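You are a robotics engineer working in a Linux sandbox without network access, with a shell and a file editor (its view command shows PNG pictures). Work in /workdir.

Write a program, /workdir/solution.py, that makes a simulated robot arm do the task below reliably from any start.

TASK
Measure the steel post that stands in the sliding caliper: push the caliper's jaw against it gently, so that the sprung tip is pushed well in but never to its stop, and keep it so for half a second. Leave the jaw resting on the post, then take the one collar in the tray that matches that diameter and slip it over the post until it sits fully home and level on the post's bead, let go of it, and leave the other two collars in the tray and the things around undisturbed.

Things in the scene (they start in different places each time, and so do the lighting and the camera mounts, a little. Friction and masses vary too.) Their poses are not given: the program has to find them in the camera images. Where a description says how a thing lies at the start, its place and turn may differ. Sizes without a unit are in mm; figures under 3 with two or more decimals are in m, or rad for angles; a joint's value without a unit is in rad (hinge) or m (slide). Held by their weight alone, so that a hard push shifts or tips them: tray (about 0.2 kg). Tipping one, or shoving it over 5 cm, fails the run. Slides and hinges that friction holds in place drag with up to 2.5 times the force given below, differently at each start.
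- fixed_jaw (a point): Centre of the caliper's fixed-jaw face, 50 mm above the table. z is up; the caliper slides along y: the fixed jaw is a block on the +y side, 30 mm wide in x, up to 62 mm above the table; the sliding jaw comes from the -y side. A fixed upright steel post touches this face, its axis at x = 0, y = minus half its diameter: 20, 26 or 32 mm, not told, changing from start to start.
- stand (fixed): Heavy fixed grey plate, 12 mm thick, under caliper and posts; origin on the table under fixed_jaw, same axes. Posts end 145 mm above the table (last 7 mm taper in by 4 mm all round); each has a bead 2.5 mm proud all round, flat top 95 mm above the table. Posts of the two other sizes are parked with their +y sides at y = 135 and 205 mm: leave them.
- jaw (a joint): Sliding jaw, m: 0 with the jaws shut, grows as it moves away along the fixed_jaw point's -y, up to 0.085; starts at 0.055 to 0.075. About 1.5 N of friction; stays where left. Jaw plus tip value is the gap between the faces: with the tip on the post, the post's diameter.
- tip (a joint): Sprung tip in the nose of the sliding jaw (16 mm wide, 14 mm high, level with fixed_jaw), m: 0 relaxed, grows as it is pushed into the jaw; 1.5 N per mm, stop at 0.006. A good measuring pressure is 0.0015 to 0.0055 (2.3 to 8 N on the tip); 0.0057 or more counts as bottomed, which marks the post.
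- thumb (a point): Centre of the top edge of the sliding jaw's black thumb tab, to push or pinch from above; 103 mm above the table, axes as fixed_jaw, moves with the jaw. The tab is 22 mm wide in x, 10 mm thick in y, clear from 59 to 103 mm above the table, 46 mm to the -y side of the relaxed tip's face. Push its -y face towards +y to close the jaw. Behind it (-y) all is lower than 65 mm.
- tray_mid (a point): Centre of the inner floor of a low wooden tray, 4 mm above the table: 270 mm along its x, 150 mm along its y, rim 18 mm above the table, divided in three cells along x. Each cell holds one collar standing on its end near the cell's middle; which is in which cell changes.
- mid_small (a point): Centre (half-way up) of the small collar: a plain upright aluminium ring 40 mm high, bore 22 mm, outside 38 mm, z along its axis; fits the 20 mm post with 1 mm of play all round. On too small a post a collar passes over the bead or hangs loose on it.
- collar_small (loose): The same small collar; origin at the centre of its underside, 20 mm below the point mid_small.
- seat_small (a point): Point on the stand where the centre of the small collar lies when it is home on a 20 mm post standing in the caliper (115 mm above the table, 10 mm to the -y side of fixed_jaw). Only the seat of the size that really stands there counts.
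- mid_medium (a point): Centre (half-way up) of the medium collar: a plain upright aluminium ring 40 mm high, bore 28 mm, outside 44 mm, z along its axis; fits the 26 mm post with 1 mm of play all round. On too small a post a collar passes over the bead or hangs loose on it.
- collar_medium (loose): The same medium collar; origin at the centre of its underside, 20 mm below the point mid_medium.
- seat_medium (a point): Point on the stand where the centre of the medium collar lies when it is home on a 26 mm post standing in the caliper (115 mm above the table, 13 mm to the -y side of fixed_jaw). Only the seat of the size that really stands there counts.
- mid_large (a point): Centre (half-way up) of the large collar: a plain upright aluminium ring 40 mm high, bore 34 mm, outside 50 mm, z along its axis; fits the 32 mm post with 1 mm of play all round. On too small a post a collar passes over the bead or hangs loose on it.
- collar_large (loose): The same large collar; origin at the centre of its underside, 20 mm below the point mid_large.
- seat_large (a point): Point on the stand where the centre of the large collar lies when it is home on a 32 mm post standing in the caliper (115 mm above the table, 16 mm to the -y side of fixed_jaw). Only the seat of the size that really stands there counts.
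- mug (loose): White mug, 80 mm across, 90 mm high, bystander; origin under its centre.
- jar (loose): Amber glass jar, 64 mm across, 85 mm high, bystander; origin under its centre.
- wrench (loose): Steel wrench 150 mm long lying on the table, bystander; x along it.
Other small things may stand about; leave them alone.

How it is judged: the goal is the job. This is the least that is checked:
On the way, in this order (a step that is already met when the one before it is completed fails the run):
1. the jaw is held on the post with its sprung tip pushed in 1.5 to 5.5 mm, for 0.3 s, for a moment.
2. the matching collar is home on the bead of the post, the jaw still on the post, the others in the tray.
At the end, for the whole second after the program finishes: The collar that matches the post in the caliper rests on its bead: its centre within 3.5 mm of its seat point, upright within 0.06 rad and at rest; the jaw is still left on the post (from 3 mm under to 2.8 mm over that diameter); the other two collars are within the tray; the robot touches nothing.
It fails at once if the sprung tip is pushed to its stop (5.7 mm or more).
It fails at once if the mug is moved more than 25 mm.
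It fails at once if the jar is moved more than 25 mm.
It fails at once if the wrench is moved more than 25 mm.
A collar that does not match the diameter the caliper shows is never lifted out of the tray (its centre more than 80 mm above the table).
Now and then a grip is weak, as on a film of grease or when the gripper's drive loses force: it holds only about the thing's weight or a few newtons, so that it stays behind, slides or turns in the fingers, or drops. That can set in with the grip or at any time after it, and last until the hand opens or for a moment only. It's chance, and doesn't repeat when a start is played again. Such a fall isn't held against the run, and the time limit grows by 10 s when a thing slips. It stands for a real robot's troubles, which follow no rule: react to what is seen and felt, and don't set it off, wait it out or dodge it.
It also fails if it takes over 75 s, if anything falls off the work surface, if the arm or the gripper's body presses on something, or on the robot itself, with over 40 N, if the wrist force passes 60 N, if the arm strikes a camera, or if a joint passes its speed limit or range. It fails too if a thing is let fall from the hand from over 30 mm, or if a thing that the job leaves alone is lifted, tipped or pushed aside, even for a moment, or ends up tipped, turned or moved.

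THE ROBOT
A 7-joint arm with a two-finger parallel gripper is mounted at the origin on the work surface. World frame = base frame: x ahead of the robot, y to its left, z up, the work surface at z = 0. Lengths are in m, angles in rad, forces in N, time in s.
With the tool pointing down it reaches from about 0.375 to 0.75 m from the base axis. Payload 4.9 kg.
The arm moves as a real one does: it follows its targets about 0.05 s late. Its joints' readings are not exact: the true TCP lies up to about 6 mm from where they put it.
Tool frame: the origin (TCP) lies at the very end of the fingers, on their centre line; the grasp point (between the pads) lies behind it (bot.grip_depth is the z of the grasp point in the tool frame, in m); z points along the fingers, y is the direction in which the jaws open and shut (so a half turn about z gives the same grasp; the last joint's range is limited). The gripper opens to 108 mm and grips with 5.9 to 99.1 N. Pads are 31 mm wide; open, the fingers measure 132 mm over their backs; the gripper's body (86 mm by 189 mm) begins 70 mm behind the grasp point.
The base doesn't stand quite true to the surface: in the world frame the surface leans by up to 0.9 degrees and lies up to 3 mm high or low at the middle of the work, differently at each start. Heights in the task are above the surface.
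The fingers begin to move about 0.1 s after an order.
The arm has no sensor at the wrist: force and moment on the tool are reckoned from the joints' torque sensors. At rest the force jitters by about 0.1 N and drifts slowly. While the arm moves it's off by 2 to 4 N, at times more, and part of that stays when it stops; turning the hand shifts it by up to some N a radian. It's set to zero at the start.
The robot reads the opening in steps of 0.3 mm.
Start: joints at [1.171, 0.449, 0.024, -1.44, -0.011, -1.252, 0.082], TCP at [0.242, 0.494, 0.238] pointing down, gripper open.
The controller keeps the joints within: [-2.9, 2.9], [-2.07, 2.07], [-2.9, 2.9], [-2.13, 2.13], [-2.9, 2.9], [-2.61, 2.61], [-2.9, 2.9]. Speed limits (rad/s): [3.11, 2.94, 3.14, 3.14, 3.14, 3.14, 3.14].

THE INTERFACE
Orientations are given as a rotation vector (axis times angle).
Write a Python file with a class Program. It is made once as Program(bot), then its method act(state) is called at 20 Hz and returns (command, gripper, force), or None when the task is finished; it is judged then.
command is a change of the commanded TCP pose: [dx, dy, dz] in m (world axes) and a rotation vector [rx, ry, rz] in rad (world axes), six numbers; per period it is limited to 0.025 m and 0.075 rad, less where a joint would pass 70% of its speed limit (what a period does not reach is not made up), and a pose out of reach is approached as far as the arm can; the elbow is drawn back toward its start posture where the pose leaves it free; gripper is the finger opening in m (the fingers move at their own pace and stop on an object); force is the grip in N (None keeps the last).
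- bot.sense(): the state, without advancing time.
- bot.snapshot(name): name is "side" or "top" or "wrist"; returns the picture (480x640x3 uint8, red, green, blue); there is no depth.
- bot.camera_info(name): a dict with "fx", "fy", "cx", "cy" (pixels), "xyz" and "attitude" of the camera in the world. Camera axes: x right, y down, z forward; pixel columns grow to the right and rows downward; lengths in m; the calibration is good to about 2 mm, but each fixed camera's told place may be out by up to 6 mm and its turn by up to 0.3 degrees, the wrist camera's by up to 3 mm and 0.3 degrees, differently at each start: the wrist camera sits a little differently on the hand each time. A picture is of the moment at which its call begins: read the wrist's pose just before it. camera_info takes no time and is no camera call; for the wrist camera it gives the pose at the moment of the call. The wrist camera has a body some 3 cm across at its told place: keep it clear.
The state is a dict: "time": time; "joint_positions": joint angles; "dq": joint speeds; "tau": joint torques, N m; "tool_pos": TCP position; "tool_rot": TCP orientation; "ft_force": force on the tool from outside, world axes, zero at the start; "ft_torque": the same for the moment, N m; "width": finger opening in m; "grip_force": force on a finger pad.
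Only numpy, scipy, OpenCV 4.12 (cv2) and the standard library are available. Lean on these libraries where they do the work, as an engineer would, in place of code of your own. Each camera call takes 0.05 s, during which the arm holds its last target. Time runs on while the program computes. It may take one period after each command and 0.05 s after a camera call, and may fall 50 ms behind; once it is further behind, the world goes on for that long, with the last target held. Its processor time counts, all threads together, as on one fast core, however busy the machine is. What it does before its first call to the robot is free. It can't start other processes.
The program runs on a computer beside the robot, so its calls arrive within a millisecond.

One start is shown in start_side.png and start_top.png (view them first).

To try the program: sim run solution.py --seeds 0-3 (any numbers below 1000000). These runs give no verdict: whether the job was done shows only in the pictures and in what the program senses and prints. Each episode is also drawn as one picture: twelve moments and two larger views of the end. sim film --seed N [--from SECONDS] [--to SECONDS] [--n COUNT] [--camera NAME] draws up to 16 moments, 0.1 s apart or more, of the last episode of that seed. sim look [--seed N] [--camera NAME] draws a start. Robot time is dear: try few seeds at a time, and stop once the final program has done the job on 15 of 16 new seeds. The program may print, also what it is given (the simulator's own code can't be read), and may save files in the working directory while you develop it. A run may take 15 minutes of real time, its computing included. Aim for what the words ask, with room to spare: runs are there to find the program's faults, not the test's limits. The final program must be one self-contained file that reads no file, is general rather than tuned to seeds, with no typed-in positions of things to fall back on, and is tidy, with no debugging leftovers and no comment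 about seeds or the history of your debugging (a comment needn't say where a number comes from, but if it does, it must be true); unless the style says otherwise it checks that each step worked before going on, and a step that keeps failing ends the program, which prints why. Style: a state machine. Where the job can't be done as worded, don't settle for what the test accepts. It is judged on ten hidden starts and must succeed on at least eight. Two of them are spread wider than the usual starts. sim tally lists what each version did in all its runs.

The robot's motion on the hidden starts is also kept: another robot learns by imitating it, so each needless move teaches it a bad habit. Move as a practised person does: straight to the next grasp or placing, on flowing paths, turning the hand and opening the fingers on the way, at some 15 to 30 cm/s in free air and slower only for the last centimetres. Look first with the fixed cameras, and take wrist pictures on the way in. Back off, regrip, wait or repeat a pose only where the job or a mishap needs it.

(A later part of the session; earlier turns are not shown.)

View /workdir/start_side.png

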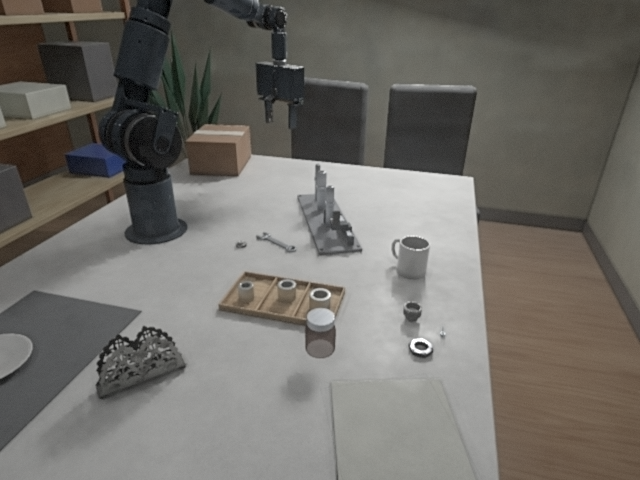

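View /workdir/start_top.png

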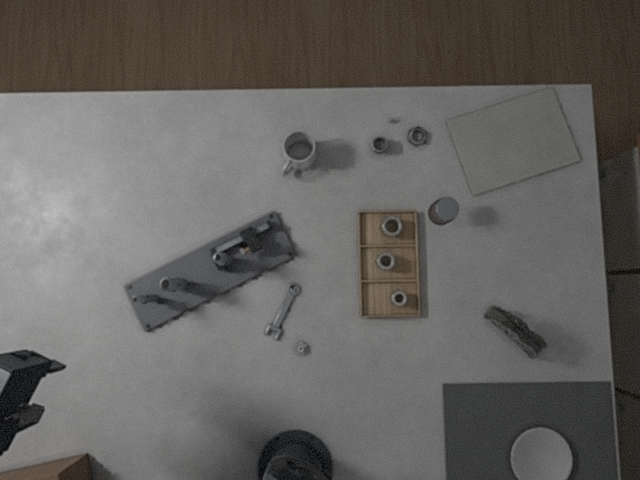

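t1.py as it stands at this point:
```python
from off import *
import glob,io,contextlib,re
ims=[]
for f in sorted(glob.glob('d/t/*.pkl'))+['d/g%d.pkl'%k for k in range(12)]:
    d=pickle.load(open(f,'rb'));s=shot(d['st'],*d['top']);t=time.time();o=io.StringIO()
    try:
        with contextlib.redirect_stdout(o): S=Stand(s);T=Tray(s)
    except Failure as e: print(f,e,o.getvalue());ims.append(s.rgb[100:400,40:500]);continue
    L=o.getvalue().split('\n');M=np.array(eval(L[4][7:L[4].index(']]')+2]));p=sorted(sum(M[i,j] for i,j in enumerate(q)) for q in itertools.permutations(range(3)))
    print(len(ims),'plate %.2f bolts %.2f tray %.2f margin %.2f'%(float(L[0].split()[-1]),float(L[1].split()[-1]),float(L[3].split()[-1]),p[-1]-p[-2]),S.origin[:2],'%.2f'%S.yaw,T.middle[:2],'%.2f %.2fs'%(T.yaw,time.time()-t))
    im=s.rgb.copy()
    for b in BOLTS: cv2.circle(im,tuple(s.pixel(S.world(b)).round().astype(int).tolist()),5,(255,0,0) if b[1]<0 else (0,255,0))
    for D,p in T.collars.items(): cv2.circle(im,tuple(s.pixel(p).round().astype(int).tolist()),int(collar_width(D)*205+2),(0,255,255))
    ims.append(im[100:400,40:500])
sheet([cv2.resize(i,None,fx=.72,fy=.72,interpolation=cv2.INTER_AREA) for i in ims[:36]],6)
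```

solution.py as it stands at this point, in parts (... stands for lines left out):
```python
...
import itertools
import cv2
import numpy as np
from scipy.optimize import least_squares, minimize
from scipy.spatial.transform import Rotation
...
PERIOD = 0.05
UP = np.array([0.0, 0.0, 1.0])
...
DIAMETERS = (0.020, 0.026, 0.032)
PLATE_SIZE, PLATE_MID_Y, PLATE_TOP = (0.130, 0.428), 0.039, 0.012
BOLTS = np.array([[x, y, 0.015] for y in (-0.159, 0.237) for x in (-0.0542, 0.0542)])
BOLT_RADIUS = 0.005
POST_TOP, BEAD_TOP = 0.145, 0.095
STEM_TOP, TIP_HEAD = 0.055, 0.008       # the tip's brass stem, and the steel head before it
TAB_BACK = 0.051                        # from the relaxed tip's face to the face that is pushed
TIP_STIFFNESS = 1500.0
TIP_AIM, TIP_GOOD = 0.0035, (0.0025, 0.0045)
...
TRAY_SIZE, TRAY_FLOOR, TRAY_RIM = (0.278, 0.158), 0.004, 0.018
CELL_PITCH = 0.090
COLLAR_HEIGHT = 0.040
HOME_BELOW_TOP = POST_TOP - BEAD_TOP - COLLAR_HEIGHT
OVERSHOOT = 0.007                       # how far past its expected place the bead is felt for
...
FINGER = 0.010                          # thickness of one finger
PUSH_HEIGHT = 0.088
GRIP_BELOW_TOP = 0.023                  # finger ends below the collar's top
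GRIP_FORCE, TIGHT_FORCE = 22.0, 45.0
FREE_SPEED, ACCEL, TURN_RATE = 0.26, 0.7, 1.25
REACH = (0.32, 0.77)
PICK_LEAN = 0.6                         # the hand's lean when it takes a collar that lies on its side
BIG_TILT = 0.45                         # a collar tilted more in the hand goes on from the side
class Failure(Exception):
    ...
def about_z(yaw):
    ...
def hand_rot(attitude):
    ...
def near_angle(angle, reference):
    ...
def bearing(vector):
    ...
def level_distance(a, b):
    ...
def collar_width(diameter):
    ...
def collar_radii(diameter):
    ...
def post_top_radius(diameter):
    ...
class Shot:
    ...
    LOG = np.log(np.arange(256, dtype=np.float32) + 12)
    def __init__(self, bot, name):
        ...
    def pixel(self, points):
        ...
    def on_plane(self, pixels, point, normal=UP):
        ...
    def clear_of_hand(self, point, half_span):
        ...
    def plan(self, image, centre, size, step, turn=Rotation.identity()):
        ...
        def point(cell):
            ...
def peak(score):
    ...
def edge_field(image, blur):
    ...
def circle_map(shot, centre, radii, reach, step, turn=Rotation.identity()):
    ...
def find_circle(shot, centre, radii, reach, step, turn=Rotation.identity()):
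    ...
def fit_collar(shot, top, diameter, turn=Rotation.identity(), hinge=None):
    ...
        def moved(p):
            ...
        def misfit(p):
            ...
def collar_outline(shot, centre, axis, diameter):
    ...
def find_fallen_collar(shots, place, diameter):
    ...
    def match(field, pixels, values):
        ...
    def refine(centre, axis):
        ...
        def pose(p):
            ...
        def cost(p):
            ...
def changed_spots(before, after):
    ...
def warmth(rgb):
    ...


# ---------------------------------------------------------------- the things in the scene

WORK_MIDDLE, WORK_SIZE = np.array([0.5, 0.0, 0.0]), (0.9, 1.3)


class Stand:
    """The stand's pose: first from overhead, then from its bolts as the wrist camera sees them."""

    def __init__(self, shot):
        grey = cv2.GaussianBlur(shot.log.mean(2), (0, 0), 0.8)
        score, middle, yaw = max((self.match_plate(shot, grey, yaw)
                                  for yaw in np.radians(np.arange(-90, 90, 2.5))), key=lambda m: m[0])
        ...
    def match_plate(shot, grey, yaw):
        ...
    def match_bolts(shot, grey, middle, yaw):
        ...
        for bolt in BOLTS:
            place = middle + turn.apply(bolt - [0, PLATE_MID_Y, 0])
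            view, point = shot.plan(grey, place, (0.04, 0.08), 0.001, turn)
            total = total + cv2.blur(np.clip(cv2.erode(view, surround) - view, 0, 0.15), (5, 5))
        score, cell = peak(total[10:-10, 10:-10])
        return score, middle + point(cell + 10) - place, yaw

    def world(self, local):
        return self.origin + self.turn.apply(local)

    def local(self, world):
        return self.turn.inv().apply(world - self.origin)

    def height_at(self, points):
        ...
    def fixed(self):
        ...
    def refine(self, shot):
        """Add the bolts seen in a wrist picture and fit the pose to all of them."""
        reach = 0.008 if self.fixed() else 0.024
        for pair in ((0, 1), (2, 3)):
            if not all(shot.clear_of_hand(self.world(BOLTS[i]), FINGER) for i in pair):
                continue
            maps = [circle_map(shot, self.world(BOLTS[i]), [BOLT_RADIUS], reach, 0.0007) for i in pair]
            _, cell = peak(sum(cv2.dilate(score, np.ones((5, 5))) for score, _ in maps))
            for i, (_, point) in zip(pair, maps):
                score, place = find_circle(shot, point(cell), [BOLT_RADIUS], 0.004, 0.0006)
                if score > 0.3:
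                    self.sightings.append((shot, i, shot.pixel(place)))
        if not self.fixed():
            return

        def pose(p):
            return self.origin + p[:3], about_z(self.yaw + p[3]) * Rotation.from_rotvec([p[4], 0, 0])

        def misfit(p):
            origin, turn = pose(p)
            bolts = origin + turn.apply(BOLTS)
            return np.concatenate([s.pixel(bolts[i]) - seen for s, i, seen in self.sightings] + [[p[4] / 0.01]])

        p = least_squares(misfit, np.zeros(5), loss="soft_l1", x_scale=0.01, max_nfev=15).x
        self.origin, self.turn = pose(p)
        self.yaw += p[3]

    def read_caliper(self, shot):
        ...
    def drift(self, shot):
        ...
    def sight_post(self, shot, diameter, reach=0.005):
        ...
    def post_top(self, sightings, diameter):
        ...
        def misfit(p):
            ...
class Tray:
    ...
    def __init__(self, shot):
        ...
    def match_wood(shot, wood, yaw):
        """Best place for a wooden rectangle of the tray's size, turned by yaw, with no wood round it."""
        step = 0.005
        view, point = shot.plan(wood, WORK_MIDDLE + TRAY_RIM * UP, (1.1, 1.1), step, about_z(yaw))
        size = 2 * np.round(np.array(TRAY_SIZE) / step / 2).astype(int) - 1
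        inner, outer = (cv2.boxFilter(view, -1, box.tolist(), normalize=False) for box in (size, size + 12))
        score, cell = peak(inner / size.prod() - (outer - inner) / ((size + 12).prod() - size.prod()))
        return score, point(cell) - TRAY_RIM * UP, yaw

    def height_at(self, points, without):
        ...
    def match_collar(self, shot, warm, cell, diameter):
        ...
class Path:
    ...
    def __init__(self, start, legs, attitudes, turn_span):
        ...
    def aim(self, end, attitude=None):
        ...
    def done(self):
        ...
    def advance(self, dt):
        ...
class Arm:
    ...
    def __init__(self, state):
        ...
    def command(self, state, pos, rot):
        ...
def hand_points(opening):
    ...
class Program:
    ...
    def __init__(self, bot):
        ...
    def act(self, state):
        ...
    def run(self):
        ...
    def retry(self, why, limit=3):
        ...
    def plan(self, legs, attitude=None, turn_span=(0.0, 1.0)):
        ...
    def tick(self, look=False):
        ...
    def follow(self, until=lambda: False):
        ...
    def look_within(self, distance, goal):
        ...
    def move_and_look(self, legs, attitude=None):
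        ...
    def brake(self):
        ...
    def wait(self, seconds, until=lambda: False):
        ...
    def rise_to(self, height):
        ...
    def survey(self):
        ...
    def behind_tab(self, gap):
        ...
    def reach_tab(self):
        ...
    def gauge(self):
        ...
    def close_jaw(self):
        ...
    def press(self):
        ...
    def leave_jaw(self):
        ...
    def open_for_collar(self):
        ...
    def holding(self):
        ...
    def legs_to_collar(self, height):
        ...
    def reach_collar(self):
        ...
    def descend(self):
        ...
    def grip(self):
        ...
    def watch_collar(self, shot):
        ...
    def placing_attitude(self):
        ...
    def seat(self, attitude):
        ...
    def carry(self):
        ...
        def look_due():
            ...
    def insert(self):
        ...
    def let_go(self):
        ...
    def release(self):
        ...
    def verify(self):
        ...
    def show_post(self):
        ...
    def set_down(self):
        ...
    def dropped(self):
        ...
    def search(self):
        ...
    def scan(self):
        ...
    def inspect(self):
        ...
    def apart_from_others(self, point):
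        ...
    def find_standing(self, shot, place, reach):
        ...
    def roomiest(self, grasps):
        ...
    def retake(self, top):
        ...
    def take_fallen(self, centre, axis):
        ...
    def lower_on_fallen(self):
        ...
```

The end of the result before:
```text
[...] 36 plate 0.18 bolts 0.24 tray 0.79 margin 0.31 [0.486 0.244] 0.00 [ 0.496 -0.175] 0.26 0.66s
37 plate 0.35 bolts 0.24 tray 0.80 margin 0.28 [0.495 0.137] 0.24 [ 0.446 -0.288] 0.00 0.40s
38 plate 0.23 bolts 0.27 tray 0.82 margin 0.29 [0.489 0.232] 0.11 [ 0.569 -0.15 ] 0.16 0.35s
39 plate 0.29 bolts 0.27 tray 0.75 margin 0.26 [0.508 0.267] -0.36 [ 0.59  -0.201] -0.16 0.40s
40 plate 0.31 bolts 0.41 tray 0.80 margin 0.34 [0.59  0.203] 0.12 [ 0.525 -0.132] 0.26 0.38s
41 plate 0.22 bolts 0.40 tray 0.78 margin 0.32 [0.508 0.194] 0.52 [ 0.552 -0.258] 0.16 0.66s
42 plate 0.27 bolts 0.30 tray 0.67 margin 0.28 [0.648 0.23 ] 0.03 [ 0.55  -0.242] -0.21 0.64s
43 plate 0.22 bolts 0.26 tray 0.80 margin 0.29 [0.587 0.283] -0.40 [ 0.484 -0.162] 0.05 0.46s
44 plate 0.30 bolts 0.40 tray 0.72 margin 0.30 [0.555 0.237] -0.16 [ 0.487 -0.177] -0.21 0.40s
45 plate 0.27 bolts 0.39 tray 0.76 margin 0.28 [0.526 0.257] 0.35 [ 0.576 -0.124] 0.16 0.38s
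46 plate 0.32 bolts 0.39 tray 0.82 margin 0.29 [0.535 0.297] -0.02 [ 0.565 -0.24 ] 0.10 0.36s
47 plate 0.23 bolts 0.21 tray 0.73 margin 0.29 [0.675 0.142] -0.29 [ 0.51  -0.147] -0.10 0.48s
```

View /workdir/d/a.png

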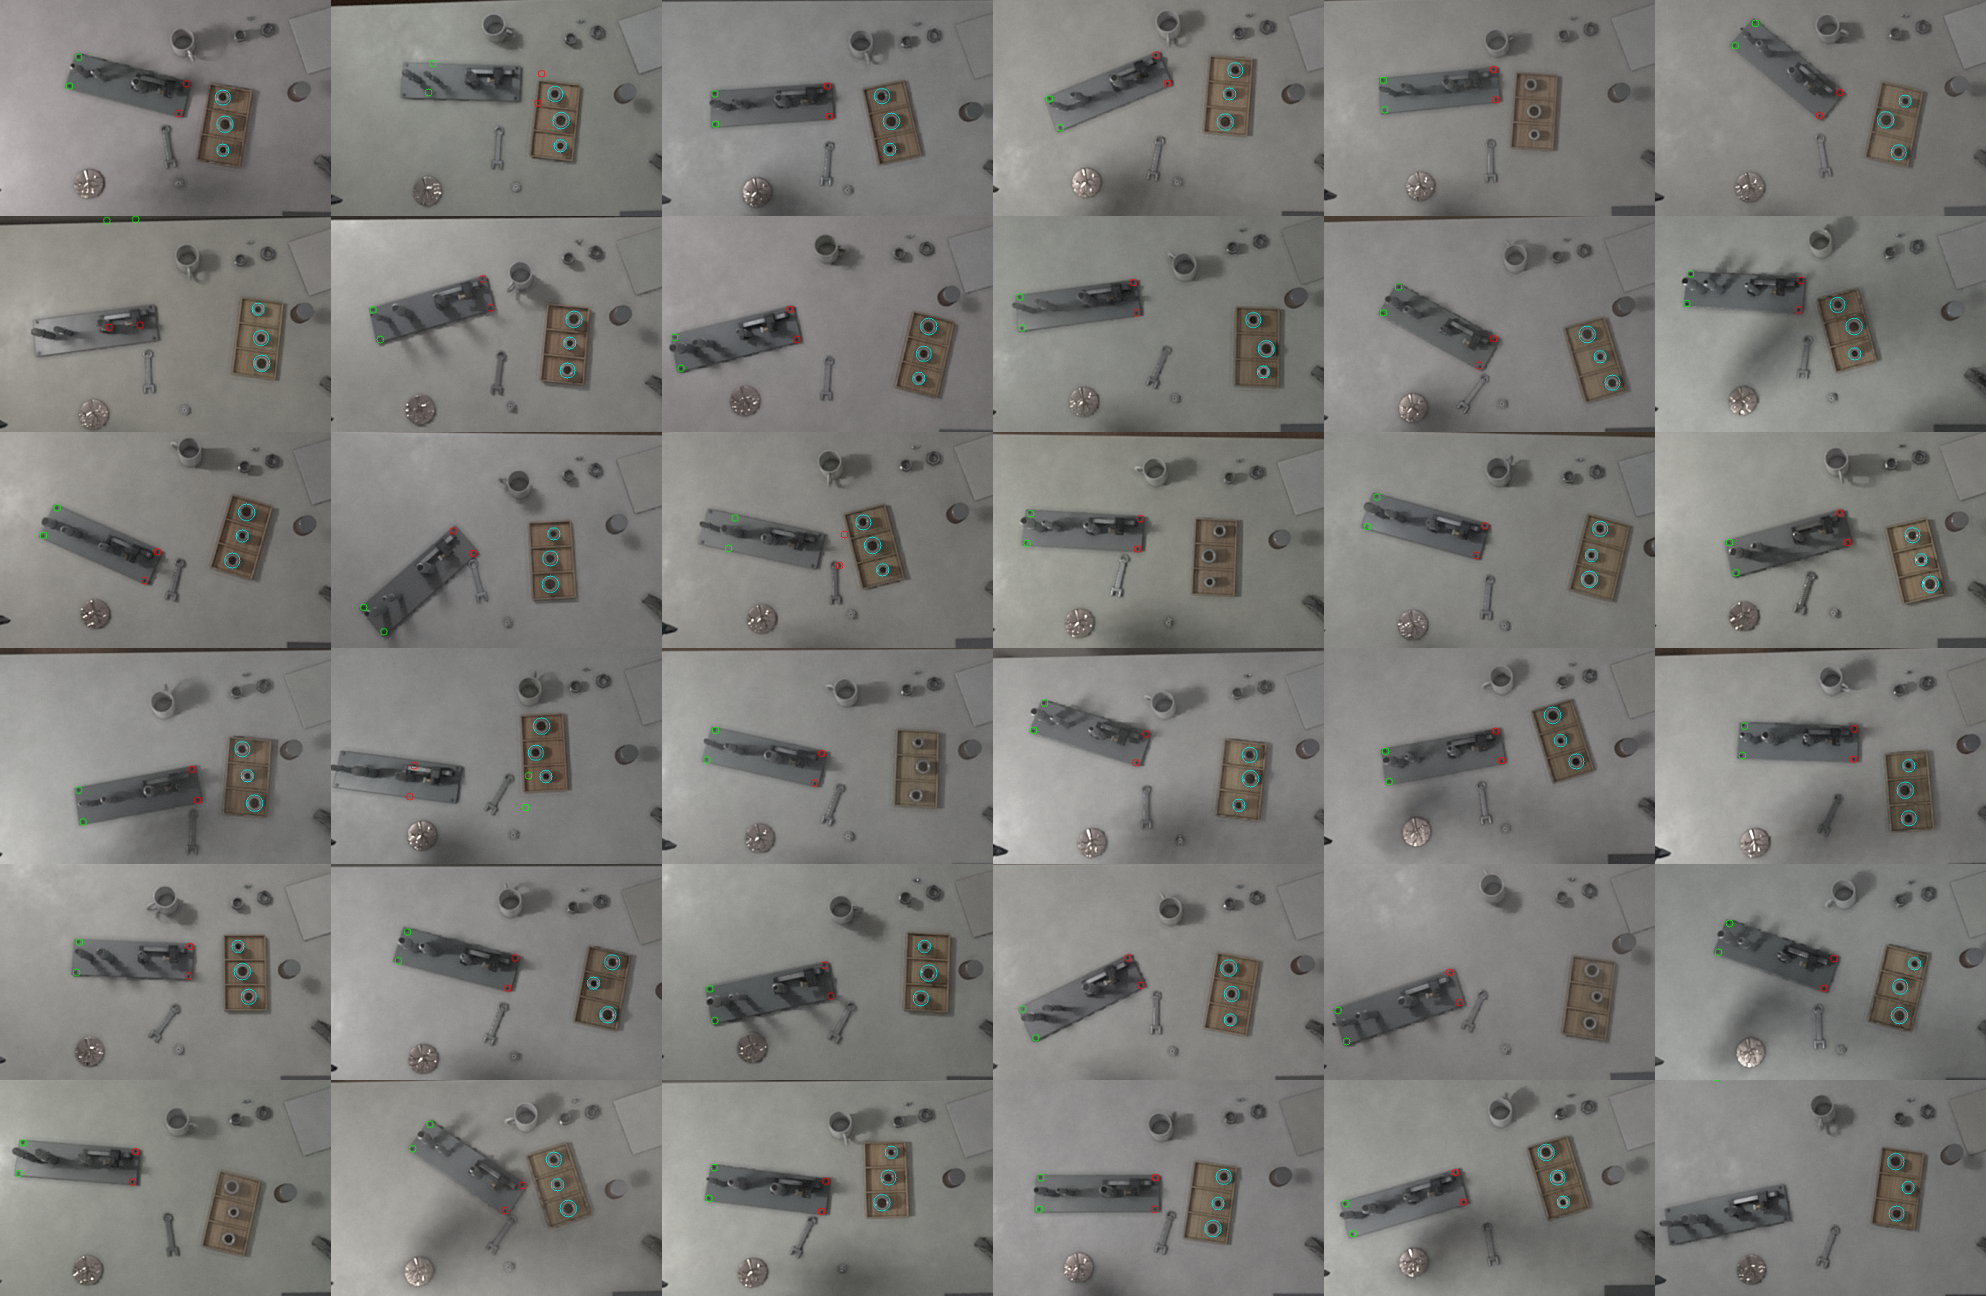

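```bash
cd /workdir; python3 - <<'E'
s=open('solution.py').read()
def rep(a,b):
    global s
    assert a in s,a
    s=s.replace(a,b)
def between(a,b,new):
    global s
    i=s.index(a);j=s.index(b,i);s=s[:i]+new+s[j:]
between("class Stand:","    def world(self",'''def within_reach(shape, point):
    """Which cells of a plan view lie near enough to the arm."""
    corner, right, below = (point(cell)[:2] for cell in ((0, 0), (1, 0), (0, 1)))
    rows, cols = np.ogrid[:shape[0], :shape[1]]
    x, y = (corner[i] + cols * (right - corner)[i] + rows * (below - corner)[i] for i in (0, 1))
    return x * x + y * y < (REACH[1] + 0.05) ** 2


class Stand:
    """The stand's pose: first from overhead, then from its bolts as the wrist camera sees them."""

    def __init__(self, shot):
        # The plate may be darker or lighter than the table, so several signs of the stand are added up.
        grey, warm = (cv2.GaussianBlur(image, (0, 0), 0.8) for image in (shot.log.mean(2), warmth(shot.rgb)))
        table = np.median(shot.plan(grey, WORK_MIDDLE, WORK_SIZE, 0.01)[0])
        surround = np.uint8(np.abs(np.hypot(*np.mgrid[-4:5, -4:5]) - 3.1) < 0.55)
        spots = np.clip((cv2.erode(grey, surround) - grey) / 0.1, 0, 1)
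        brass = np.clip((warm - cv2.dilate(warm, np.pad(np.zeros((11, 11), np.uint8), 1, constant_values=1))) / 0.04, 0, 1)
        dark = np.clip((table - grey) / 0.7, 0, 1)
        low, high = np.dstack([grey, cv2.dilate(spots, np.ones((3, 3)))]), np.dstack([brass, dark])
        score, middle, yaw = max((match for yaw in np.radians(np.arange(-90, 90, 2.5))
                                  for match in self.match_plate(shot, low, high, yaw)), key=lambda m: m[0])
        print("  stand score", score)  # DBG
        if score < 1.8:
            raise Failure("the stand is not in the overhead picture")
        score, middle, yaw = max((self.match_bolts(shot, spots, middle, yaw + change)
                                  for change in np.radians(np.arange(-2.5, 2.6, 0.5))), key=lambda m: m[0])
        print("  stand score", score)  # DBG
        print("  brass")  # DBG
        self.yaw, self.turn = yaw, about_z(yaw)
        flipped = bool(abs(yaw) > np.pi / 2)
        self.hand_yaw = near_angle(yaw + np.pi * flipped, 0)
        self.far_side = 0 if flipped else 1     # the bolt on the wrist camera's side
        self.origin = middle - self.turn.apply([0, PLATE_MID_Y, 0])
        self.sightings = []

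    @staticmethod
    def match_plate(shot, low, high, yaw):
        """Best (score, middle of the plate, yaw) for a stand turned by yaw, and for one turned the other way round."""
        step = 0.005
        (low, point), (high, _) = (shot.plan(image, WORK_MIDDLE + height * UP, (1.25, 1.25), step, about_z(yaw))
                                   for image, height in ((low, PLATE_TOP), (high, STEM_TOP)))
        (grey, spots), (brass, dark) = cv2.split(low), cv2.split(high)
        half_x, half_y = (round(side / 2 / step) for side in PLATE_SIZE)

        def at(image, x, y):
            col, row = half_x + round(x / step), half_y + round(y / step)
            return image[row:row + image.shape[0] - 2 * half_y, col:col + image.shape[1] - 2 * half_x]

        gx, gy = (np.minimum(np.abs(cv2.Sobel(grey, -1, *order)) / 0.35, 1) for order in ((1, 0), (0, 1)))
        sides, ends = cv2.blur(gx * (1 - gy), (1, 2 * half_y - 3)), cv2.blur(gy * (1 - gx), (2 * half_x - 3, 1))
        sides, ends = cv2.dilate(sides, np.ones((1, 3))), cv2.dilate(ends, np.ones((3, 1)))
        plate = sum(at(sides, way * PLATE_SIZE[0] / 2, 0) + 0.5 * at(ends, 0, way * PLATE_SIZE[1] / 2)
                    for way in (-1, 1)) / 2
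        plate += sum(at(spots, x, y - PLATE_MID_Y) for x, y, _ in BOLTS) / 4
        plate *= at(within_reach(grey.shape, point), 0, 0)
        brass, dark = cv2.dilate(brass, np.ones((7, 3))), cv2.blur(dark, (9, 9))
        for way in (1, -1):
            caliper = at(brass, 0, -way * (0.080 + PLATE_MID_Y)) + at(dark, way * 0.015, -way * (0.105 + PLATE_MID_Y))
            score, cell = peak(plate + 0.6 * caliper)
            yield score, point(cell + (half_x, half_y)) - PLATE_TOP * UP, near_angle(yaw + np.pi * (way < 0), 0)

    @staticmethod
    def match_bolts(shot, spots, middle, yaw):
        """Best place near middle for four dark spots laid out like the bolts."""
        turn, total = about_z(yaw), 0
        for bolt in BOLTS:
            place = middle + turn.apply(bolt - [0, PLATE_MID_Y, 0])
            view, point = shot.plan(spots, place, (0.016, 0.03), 0.001, turn)
            total = total + cv2.GaussianBlur(view, (0, 0), 2)
        score, cell = peak(total)
        return score, middle + point(cell) - place, yaw

''')
rep('''        score, cell = peak(inner / size.prod() - (outer - inner) / ((size + 12).prod() - size.prod()))
''','''        contrast = inner / size.prod() - (outer - inner) / ((size + 12).prod() - size.prod())
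        score, cell = peak(contrast * within_reach(view.shape, point))
''')
open('solution.py','w').write(s)
E
python3 t1.py | cut -c1-110
```

View /workdir/d/a.png

```text
0 plate 3.10 bolts 2.51 tray 0.77 margin 0.33 [0.619 0.136] -0.24 [ 0.493 -0.168] -0.16 1.35s
1 plate 3.11 bolts 1.97 tray 0.73 margin 0.30 [0.664 0.13 ] -0.06 [ 0.515 -0.165] -0.16 0.70s
2 plate 3.08 bolts 2.27 tray 0.78 margin 0.25 [0.574 0.209] 0.07 [ 0.511 -0.171] 0.21 1.45s
3 plate 3.26 bolts 2.51 tray 0.71 margin 0.29 [0.615 0.189] 0.41 [ 0.589 -0.19 ] -0.05 1.28s
4 plate 3.15 bolts 1.90 tray 0.57 margin 0.24 [0.619 0.184] 0.07 [ 0.529 -0.115] -0.10 1.44s
5 plate 3.00 bolts 1.34 tray 0.59 margin 0.29 [0.663 0.133] -0.72 [ 0.484 -0.213] -0.26 1.12s
6 plate 2.88 bolts 1.66 tray 0.62 margin 0.30 [0.579 0.247] 0.10 [ 0.533 -0.278] -0.16 1.04s
7 plate 3.07 bolts 1.95 tray 0.76 margin 0.28 [0.639 0.217] 0.28 [ 0.499 -0.214] -0.10 0.82s
8 plate 3.10 bolts 2.31 tray 0.80 margin 0.32 [0.502 0.282] 0.27 [ 0.451 -0.331] -0.21 0.97s
9 plate 3.23 bolts 2.15 tray 0.68 margin 0.30 [0.62  0.278] 0.11 [ 0.459 -0.299] -0.05 0.95s
10 plate 3.07 bolts 1.57 tray 0.67 margin 0.30 [0.553 0.177] -0.51 [ 0.442 -0.341] 0.26 1.08s
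11 plate 3.13 bolts 2.72 tray 0.76 margin 0.33 [0.665 0.249] -0.06 [ 0.53  -0.076] 0.26 1.43s
12 plate 3.31 bolts 2.39 tray 0.76 margin 0.34 [0.507 0.245] -0.40 [ 0.551 -0.217] -0.31 1.27s
13 plate 3.20 bolts 1.74 tray 0.79 margin 0.27 [0.46  0.263] 0.74 [ 0.508 -0.166] 0.05 1.29s
14 plate 3.00 bolts 1.56 tray 0.68 margin 0.30 [0.551 0.256] -0.24 [ 0.522 -0.102] 0.21 1.34s
15 plate 3.37 bolts 1.58 tray 0.55 margin 0.26 [0.608 0.263] -0.04 [ 0.521 -0.171] -0.05 1.22s
16 plate 2.85 bolts 1.26 tray 0.72 margin 0.28 [0.609 0.229] -0.22 [ 0.529 -0.34 ] -0.26 1.11s
17 plate 3.24 bolts 2.28 tray 0.74 margin 0.32 [0.544 0.11 ] 0.25 [ 0.465 -0.29 ] 0.21 0.95s
18 plate 3.41 bolts 1.82 tray 0.68 margin 0.25 [0.449 0.079] 0.17 [ 0.501 -0.262] -0.10 1.23s
19 plate 3.25 bolts 1.40 tray 0.83 margin 0.36 [0.487 0.355] -0.12 [ 0.581 -0.109] 0.05 0.89s
20 plate 3.37 bolts 1.88 tray 0.56 margin 0.26 [0.567 0.249] -0.22 [ 0.531 -0.255] -0.05 0.85s
21 plate 3.15 bolts 2.09 tray 0.74 margin 0.24 [0.668 0.275] -0.31 [ 0.503 -0.232] -0.16 1.06s
22 plate 3.37 bolts 2.42 tray 0.76 margin 0.28 [0.555 0.159] 0.17 [ 0.598 -0.224] 0.31 0.84s
23 plate 3.35 bolts 1.82 tray 0.66 margin 0.32 [0.625 0.103] -0.05 [ 0.447 -0.246] 0.05 1.04s
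24 plate 3.26 bolts 1.81 tray 0.74 margin 0.28 [0.608 0.114] -0.03 [ 0.561 -0.246] 0.00 0.82s
25 plate 3.27 bolts 1.59 tray 0.73 margin 0.27 [0.615 0.153] -0.26 [ 0.519 -0.317] -0.21 0.75s
26 plate 3.13 bolts 2.46 tray 0.79 margin 0.31 [0.476 0.187] 0.23 [ 0.545 -0.31 ] -0.05 1.02s
27 plate 2.61 bolts 1.58 tray 0.79 margin 0.28 [0.498 0.249] 0.46 [ 0.486 -0.233] -0.21 0.89s
28 plate 2.94 bolts 1.29 tray 0.55 margin 0.25 [0.444 0.306] 0.27 [ 0.452 -0.302] -0.16 0.91s
29 plate 3.07 bolts 1.68 tray 0.74 margin 0.30 [0.605 0.181] -0.33 [ 0.502 -0.209] -0.26 1.14s
30 plate 3.28 bolts 1.97 tray 0.60 margin 0.26 [0.653 0.289] -0.09 [ 0.47  -0.209] -0.26 1.01s
31 plate 3.15 bolts 2.43 tray 0.56 margin 0.22 [0.618 0.085] -0.61 [ 0.57  -0.204] 0.26 0.97s
32 plate 3.31 bolts 2.54 tray 0.77 margin 0.28 [0.566 0.194] -0.14 [ 0.6   -0.185] 0.00 1.01s
33 plate 3.41 bolts 2.21 tray 0.73 margin 0.31 [0.532 0.197] 0.01 [ 0.502 -0.155] -0.16 0.90s
34 plate 3.04 bolts 1.78 tray 0.76 margin 0.27 [0.499 0.291] 0.28 [ 0.577 -0.213] 0.26 1.00s
35 plate 2.80 bolts 1.31 tray 0.81 margin 0.30 [0.486 0.344] 0.17 [ 0.572 -0.218] -0.16 1.05s
36 plate 3.37 bolts 1.46 tray 0.79 margin 0.31 [0.486 0.247] 0.01 [ 0.496 -0.175] 0.26 0.97s
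37 plate 3.35 bolts 1.89 tray 0.80 margin 0.28 [0.495 0.137] 0.23 [ 0.446 -0.288] 0.00 1.00s
38 plate 3.09 bolts 1.67 tray 0.82 margin 0.29 [0.489 0.233] 0.11 [ 0.569 -0.15 ] 0.16 1.03s
39 plate 3.14 bolts 1.74 tray 0.75 margin 0.26 [0.508 0.27 ] -0.35 [ 0.59  -0.201] -0.16 1.11s
40 plate 3.37 bolts 2.42 tray 0.80 margin 0.34 [0.59  0.204] 0.12 [ 0.525 -0.132] 0.26 1.19s
41 plate 3.17 bolts 2.36 tray 0.78 margin 0.32 [0.508 0.194] 0.52 [ 0.552 -0.258] 0.16 0.99s
42 plate 3.22 bolts 2.10 tray 0.67 margin 0.28 [0.649 0.229] 0.03 [ 0.55  -0.242] -0.21 0.99s
43 plate 2.96 bolts 1.43 tray 0.80 margin 0.29 [0.59  0.289] -0.41 [ 0.484 -0.162] 0.05 0.92s
44 plate 3.06 bolts 2.30 tray 0.72 margin 0.30 [0.555 0.237] -0.16 [ 0.487 -0.177] -0.21 1.02s
45 plate 3.07 bolts 2.25 tray 0.76 margin 0.28 [0.526 0.257] 0.36 [ 0.576 -0.124] 0.16 1.33s
46 plate 3.03 bolts 2.05 tray 0.82 margin 0.29 [0.535 0.297] -0.02 [ 0.565 -0.24 ] 0.10 1.12s
47 plate 3.19 bolts 1.52 tray 0.73 margin 0.29 [0.675 0.141] -0.29 [ 0.51  -0.147] -0.10 1.01s
```

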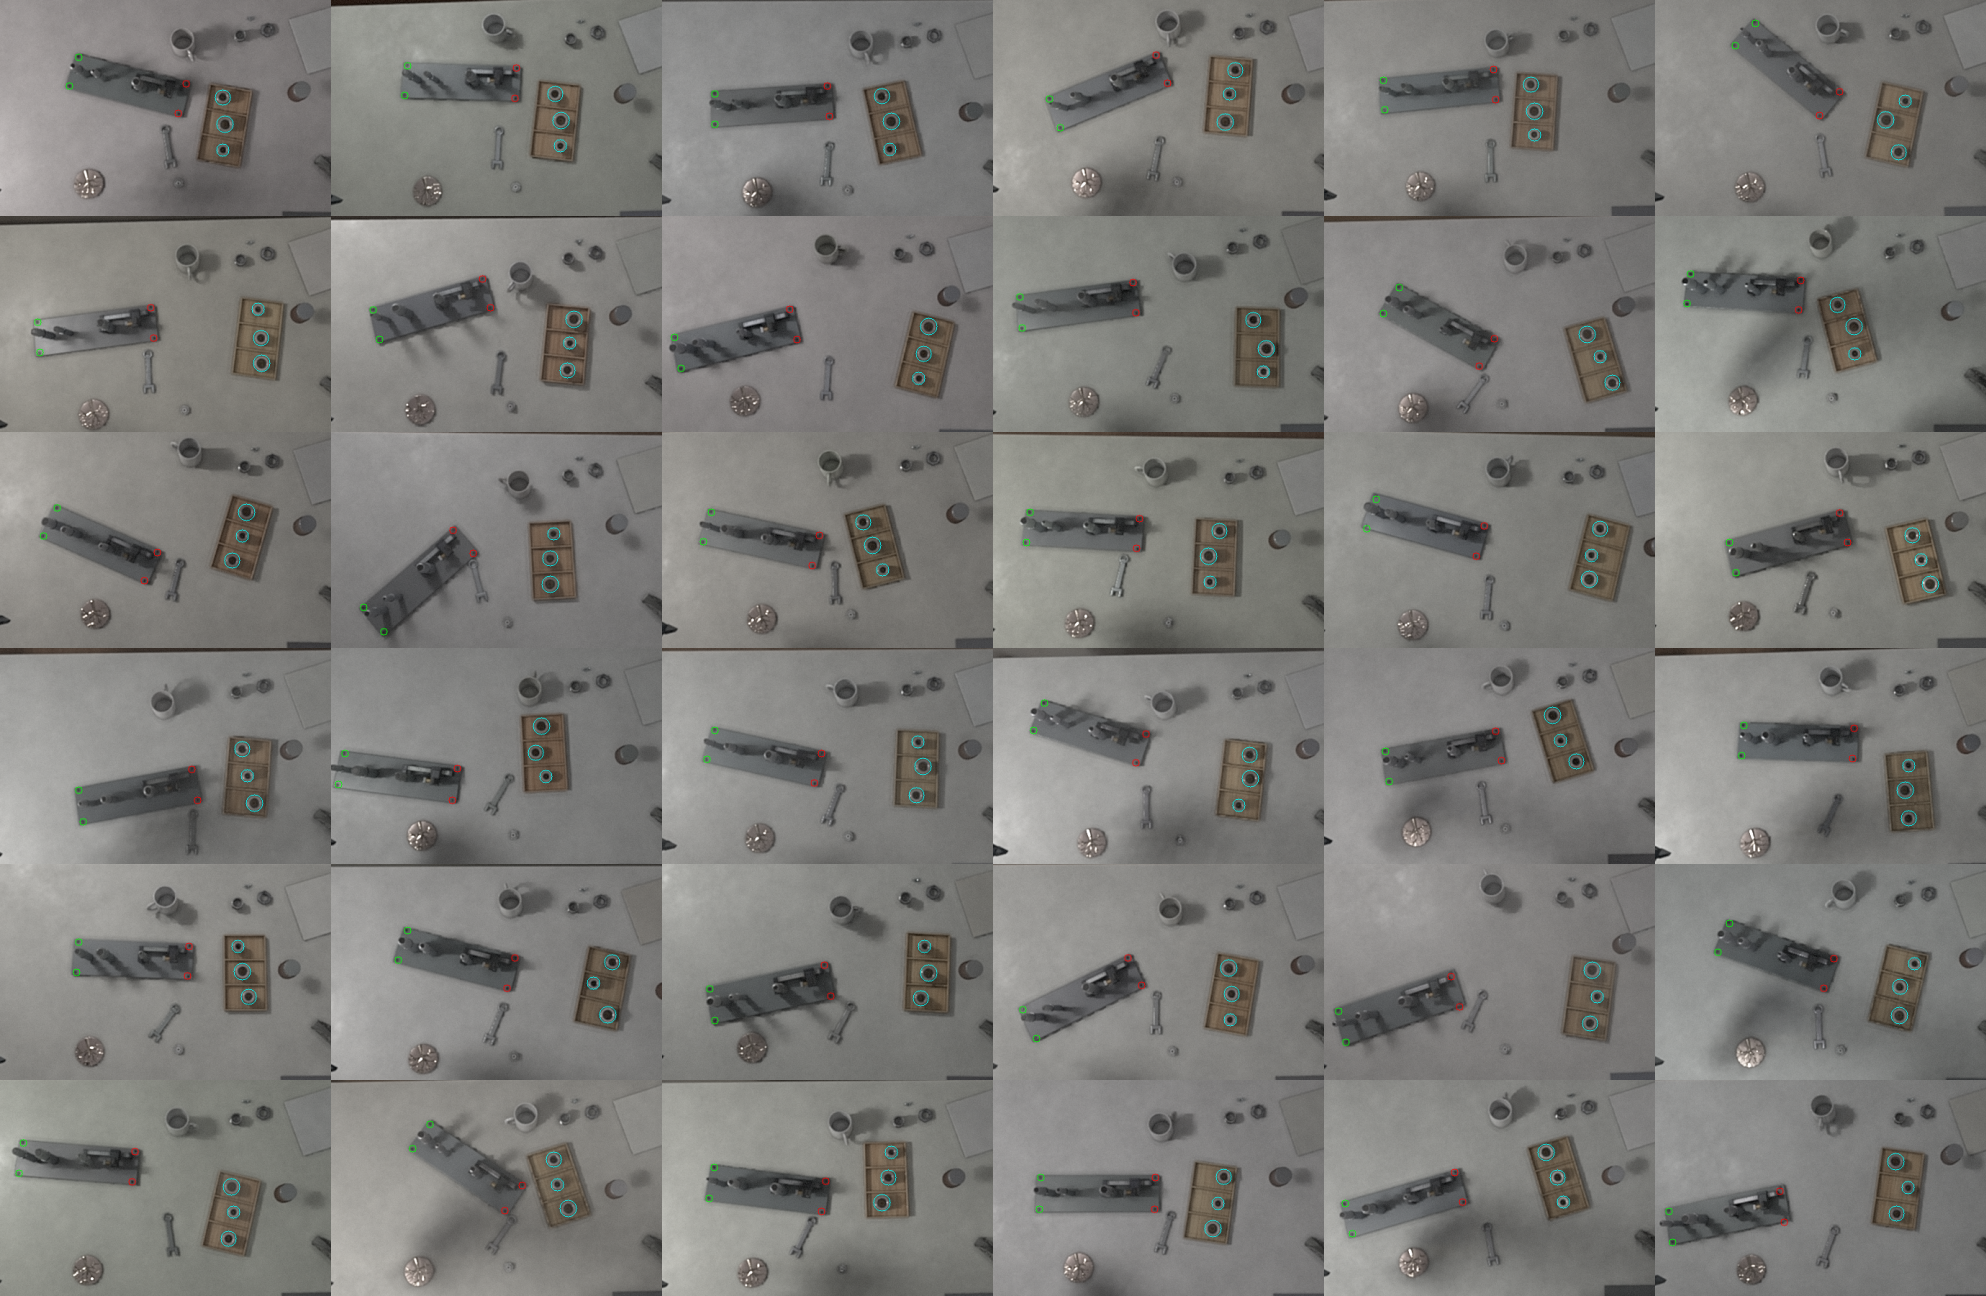

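```bash
cd /workdir; sed -i 's/reach = 0.008 if self.fixed() else 0.024/reach = 0.008 if self.fixed() else 0.030/' solution.py; python3 - <<'E'
import glob,os
F=sorted(glob.glob('d/t/*.pkl'));o=sorted(F,key=os.path.getmtime)
print({i:100+o.index(F[i]) for i in (1,5,6,13,14,19,27,28,31,35)})
E
```

```text
{1: 105, 5: 126, 6: 132, 13: 125, 14: 119, 19: 107, 27: 120, 28: 116, 31: 103, 35: 124}
```

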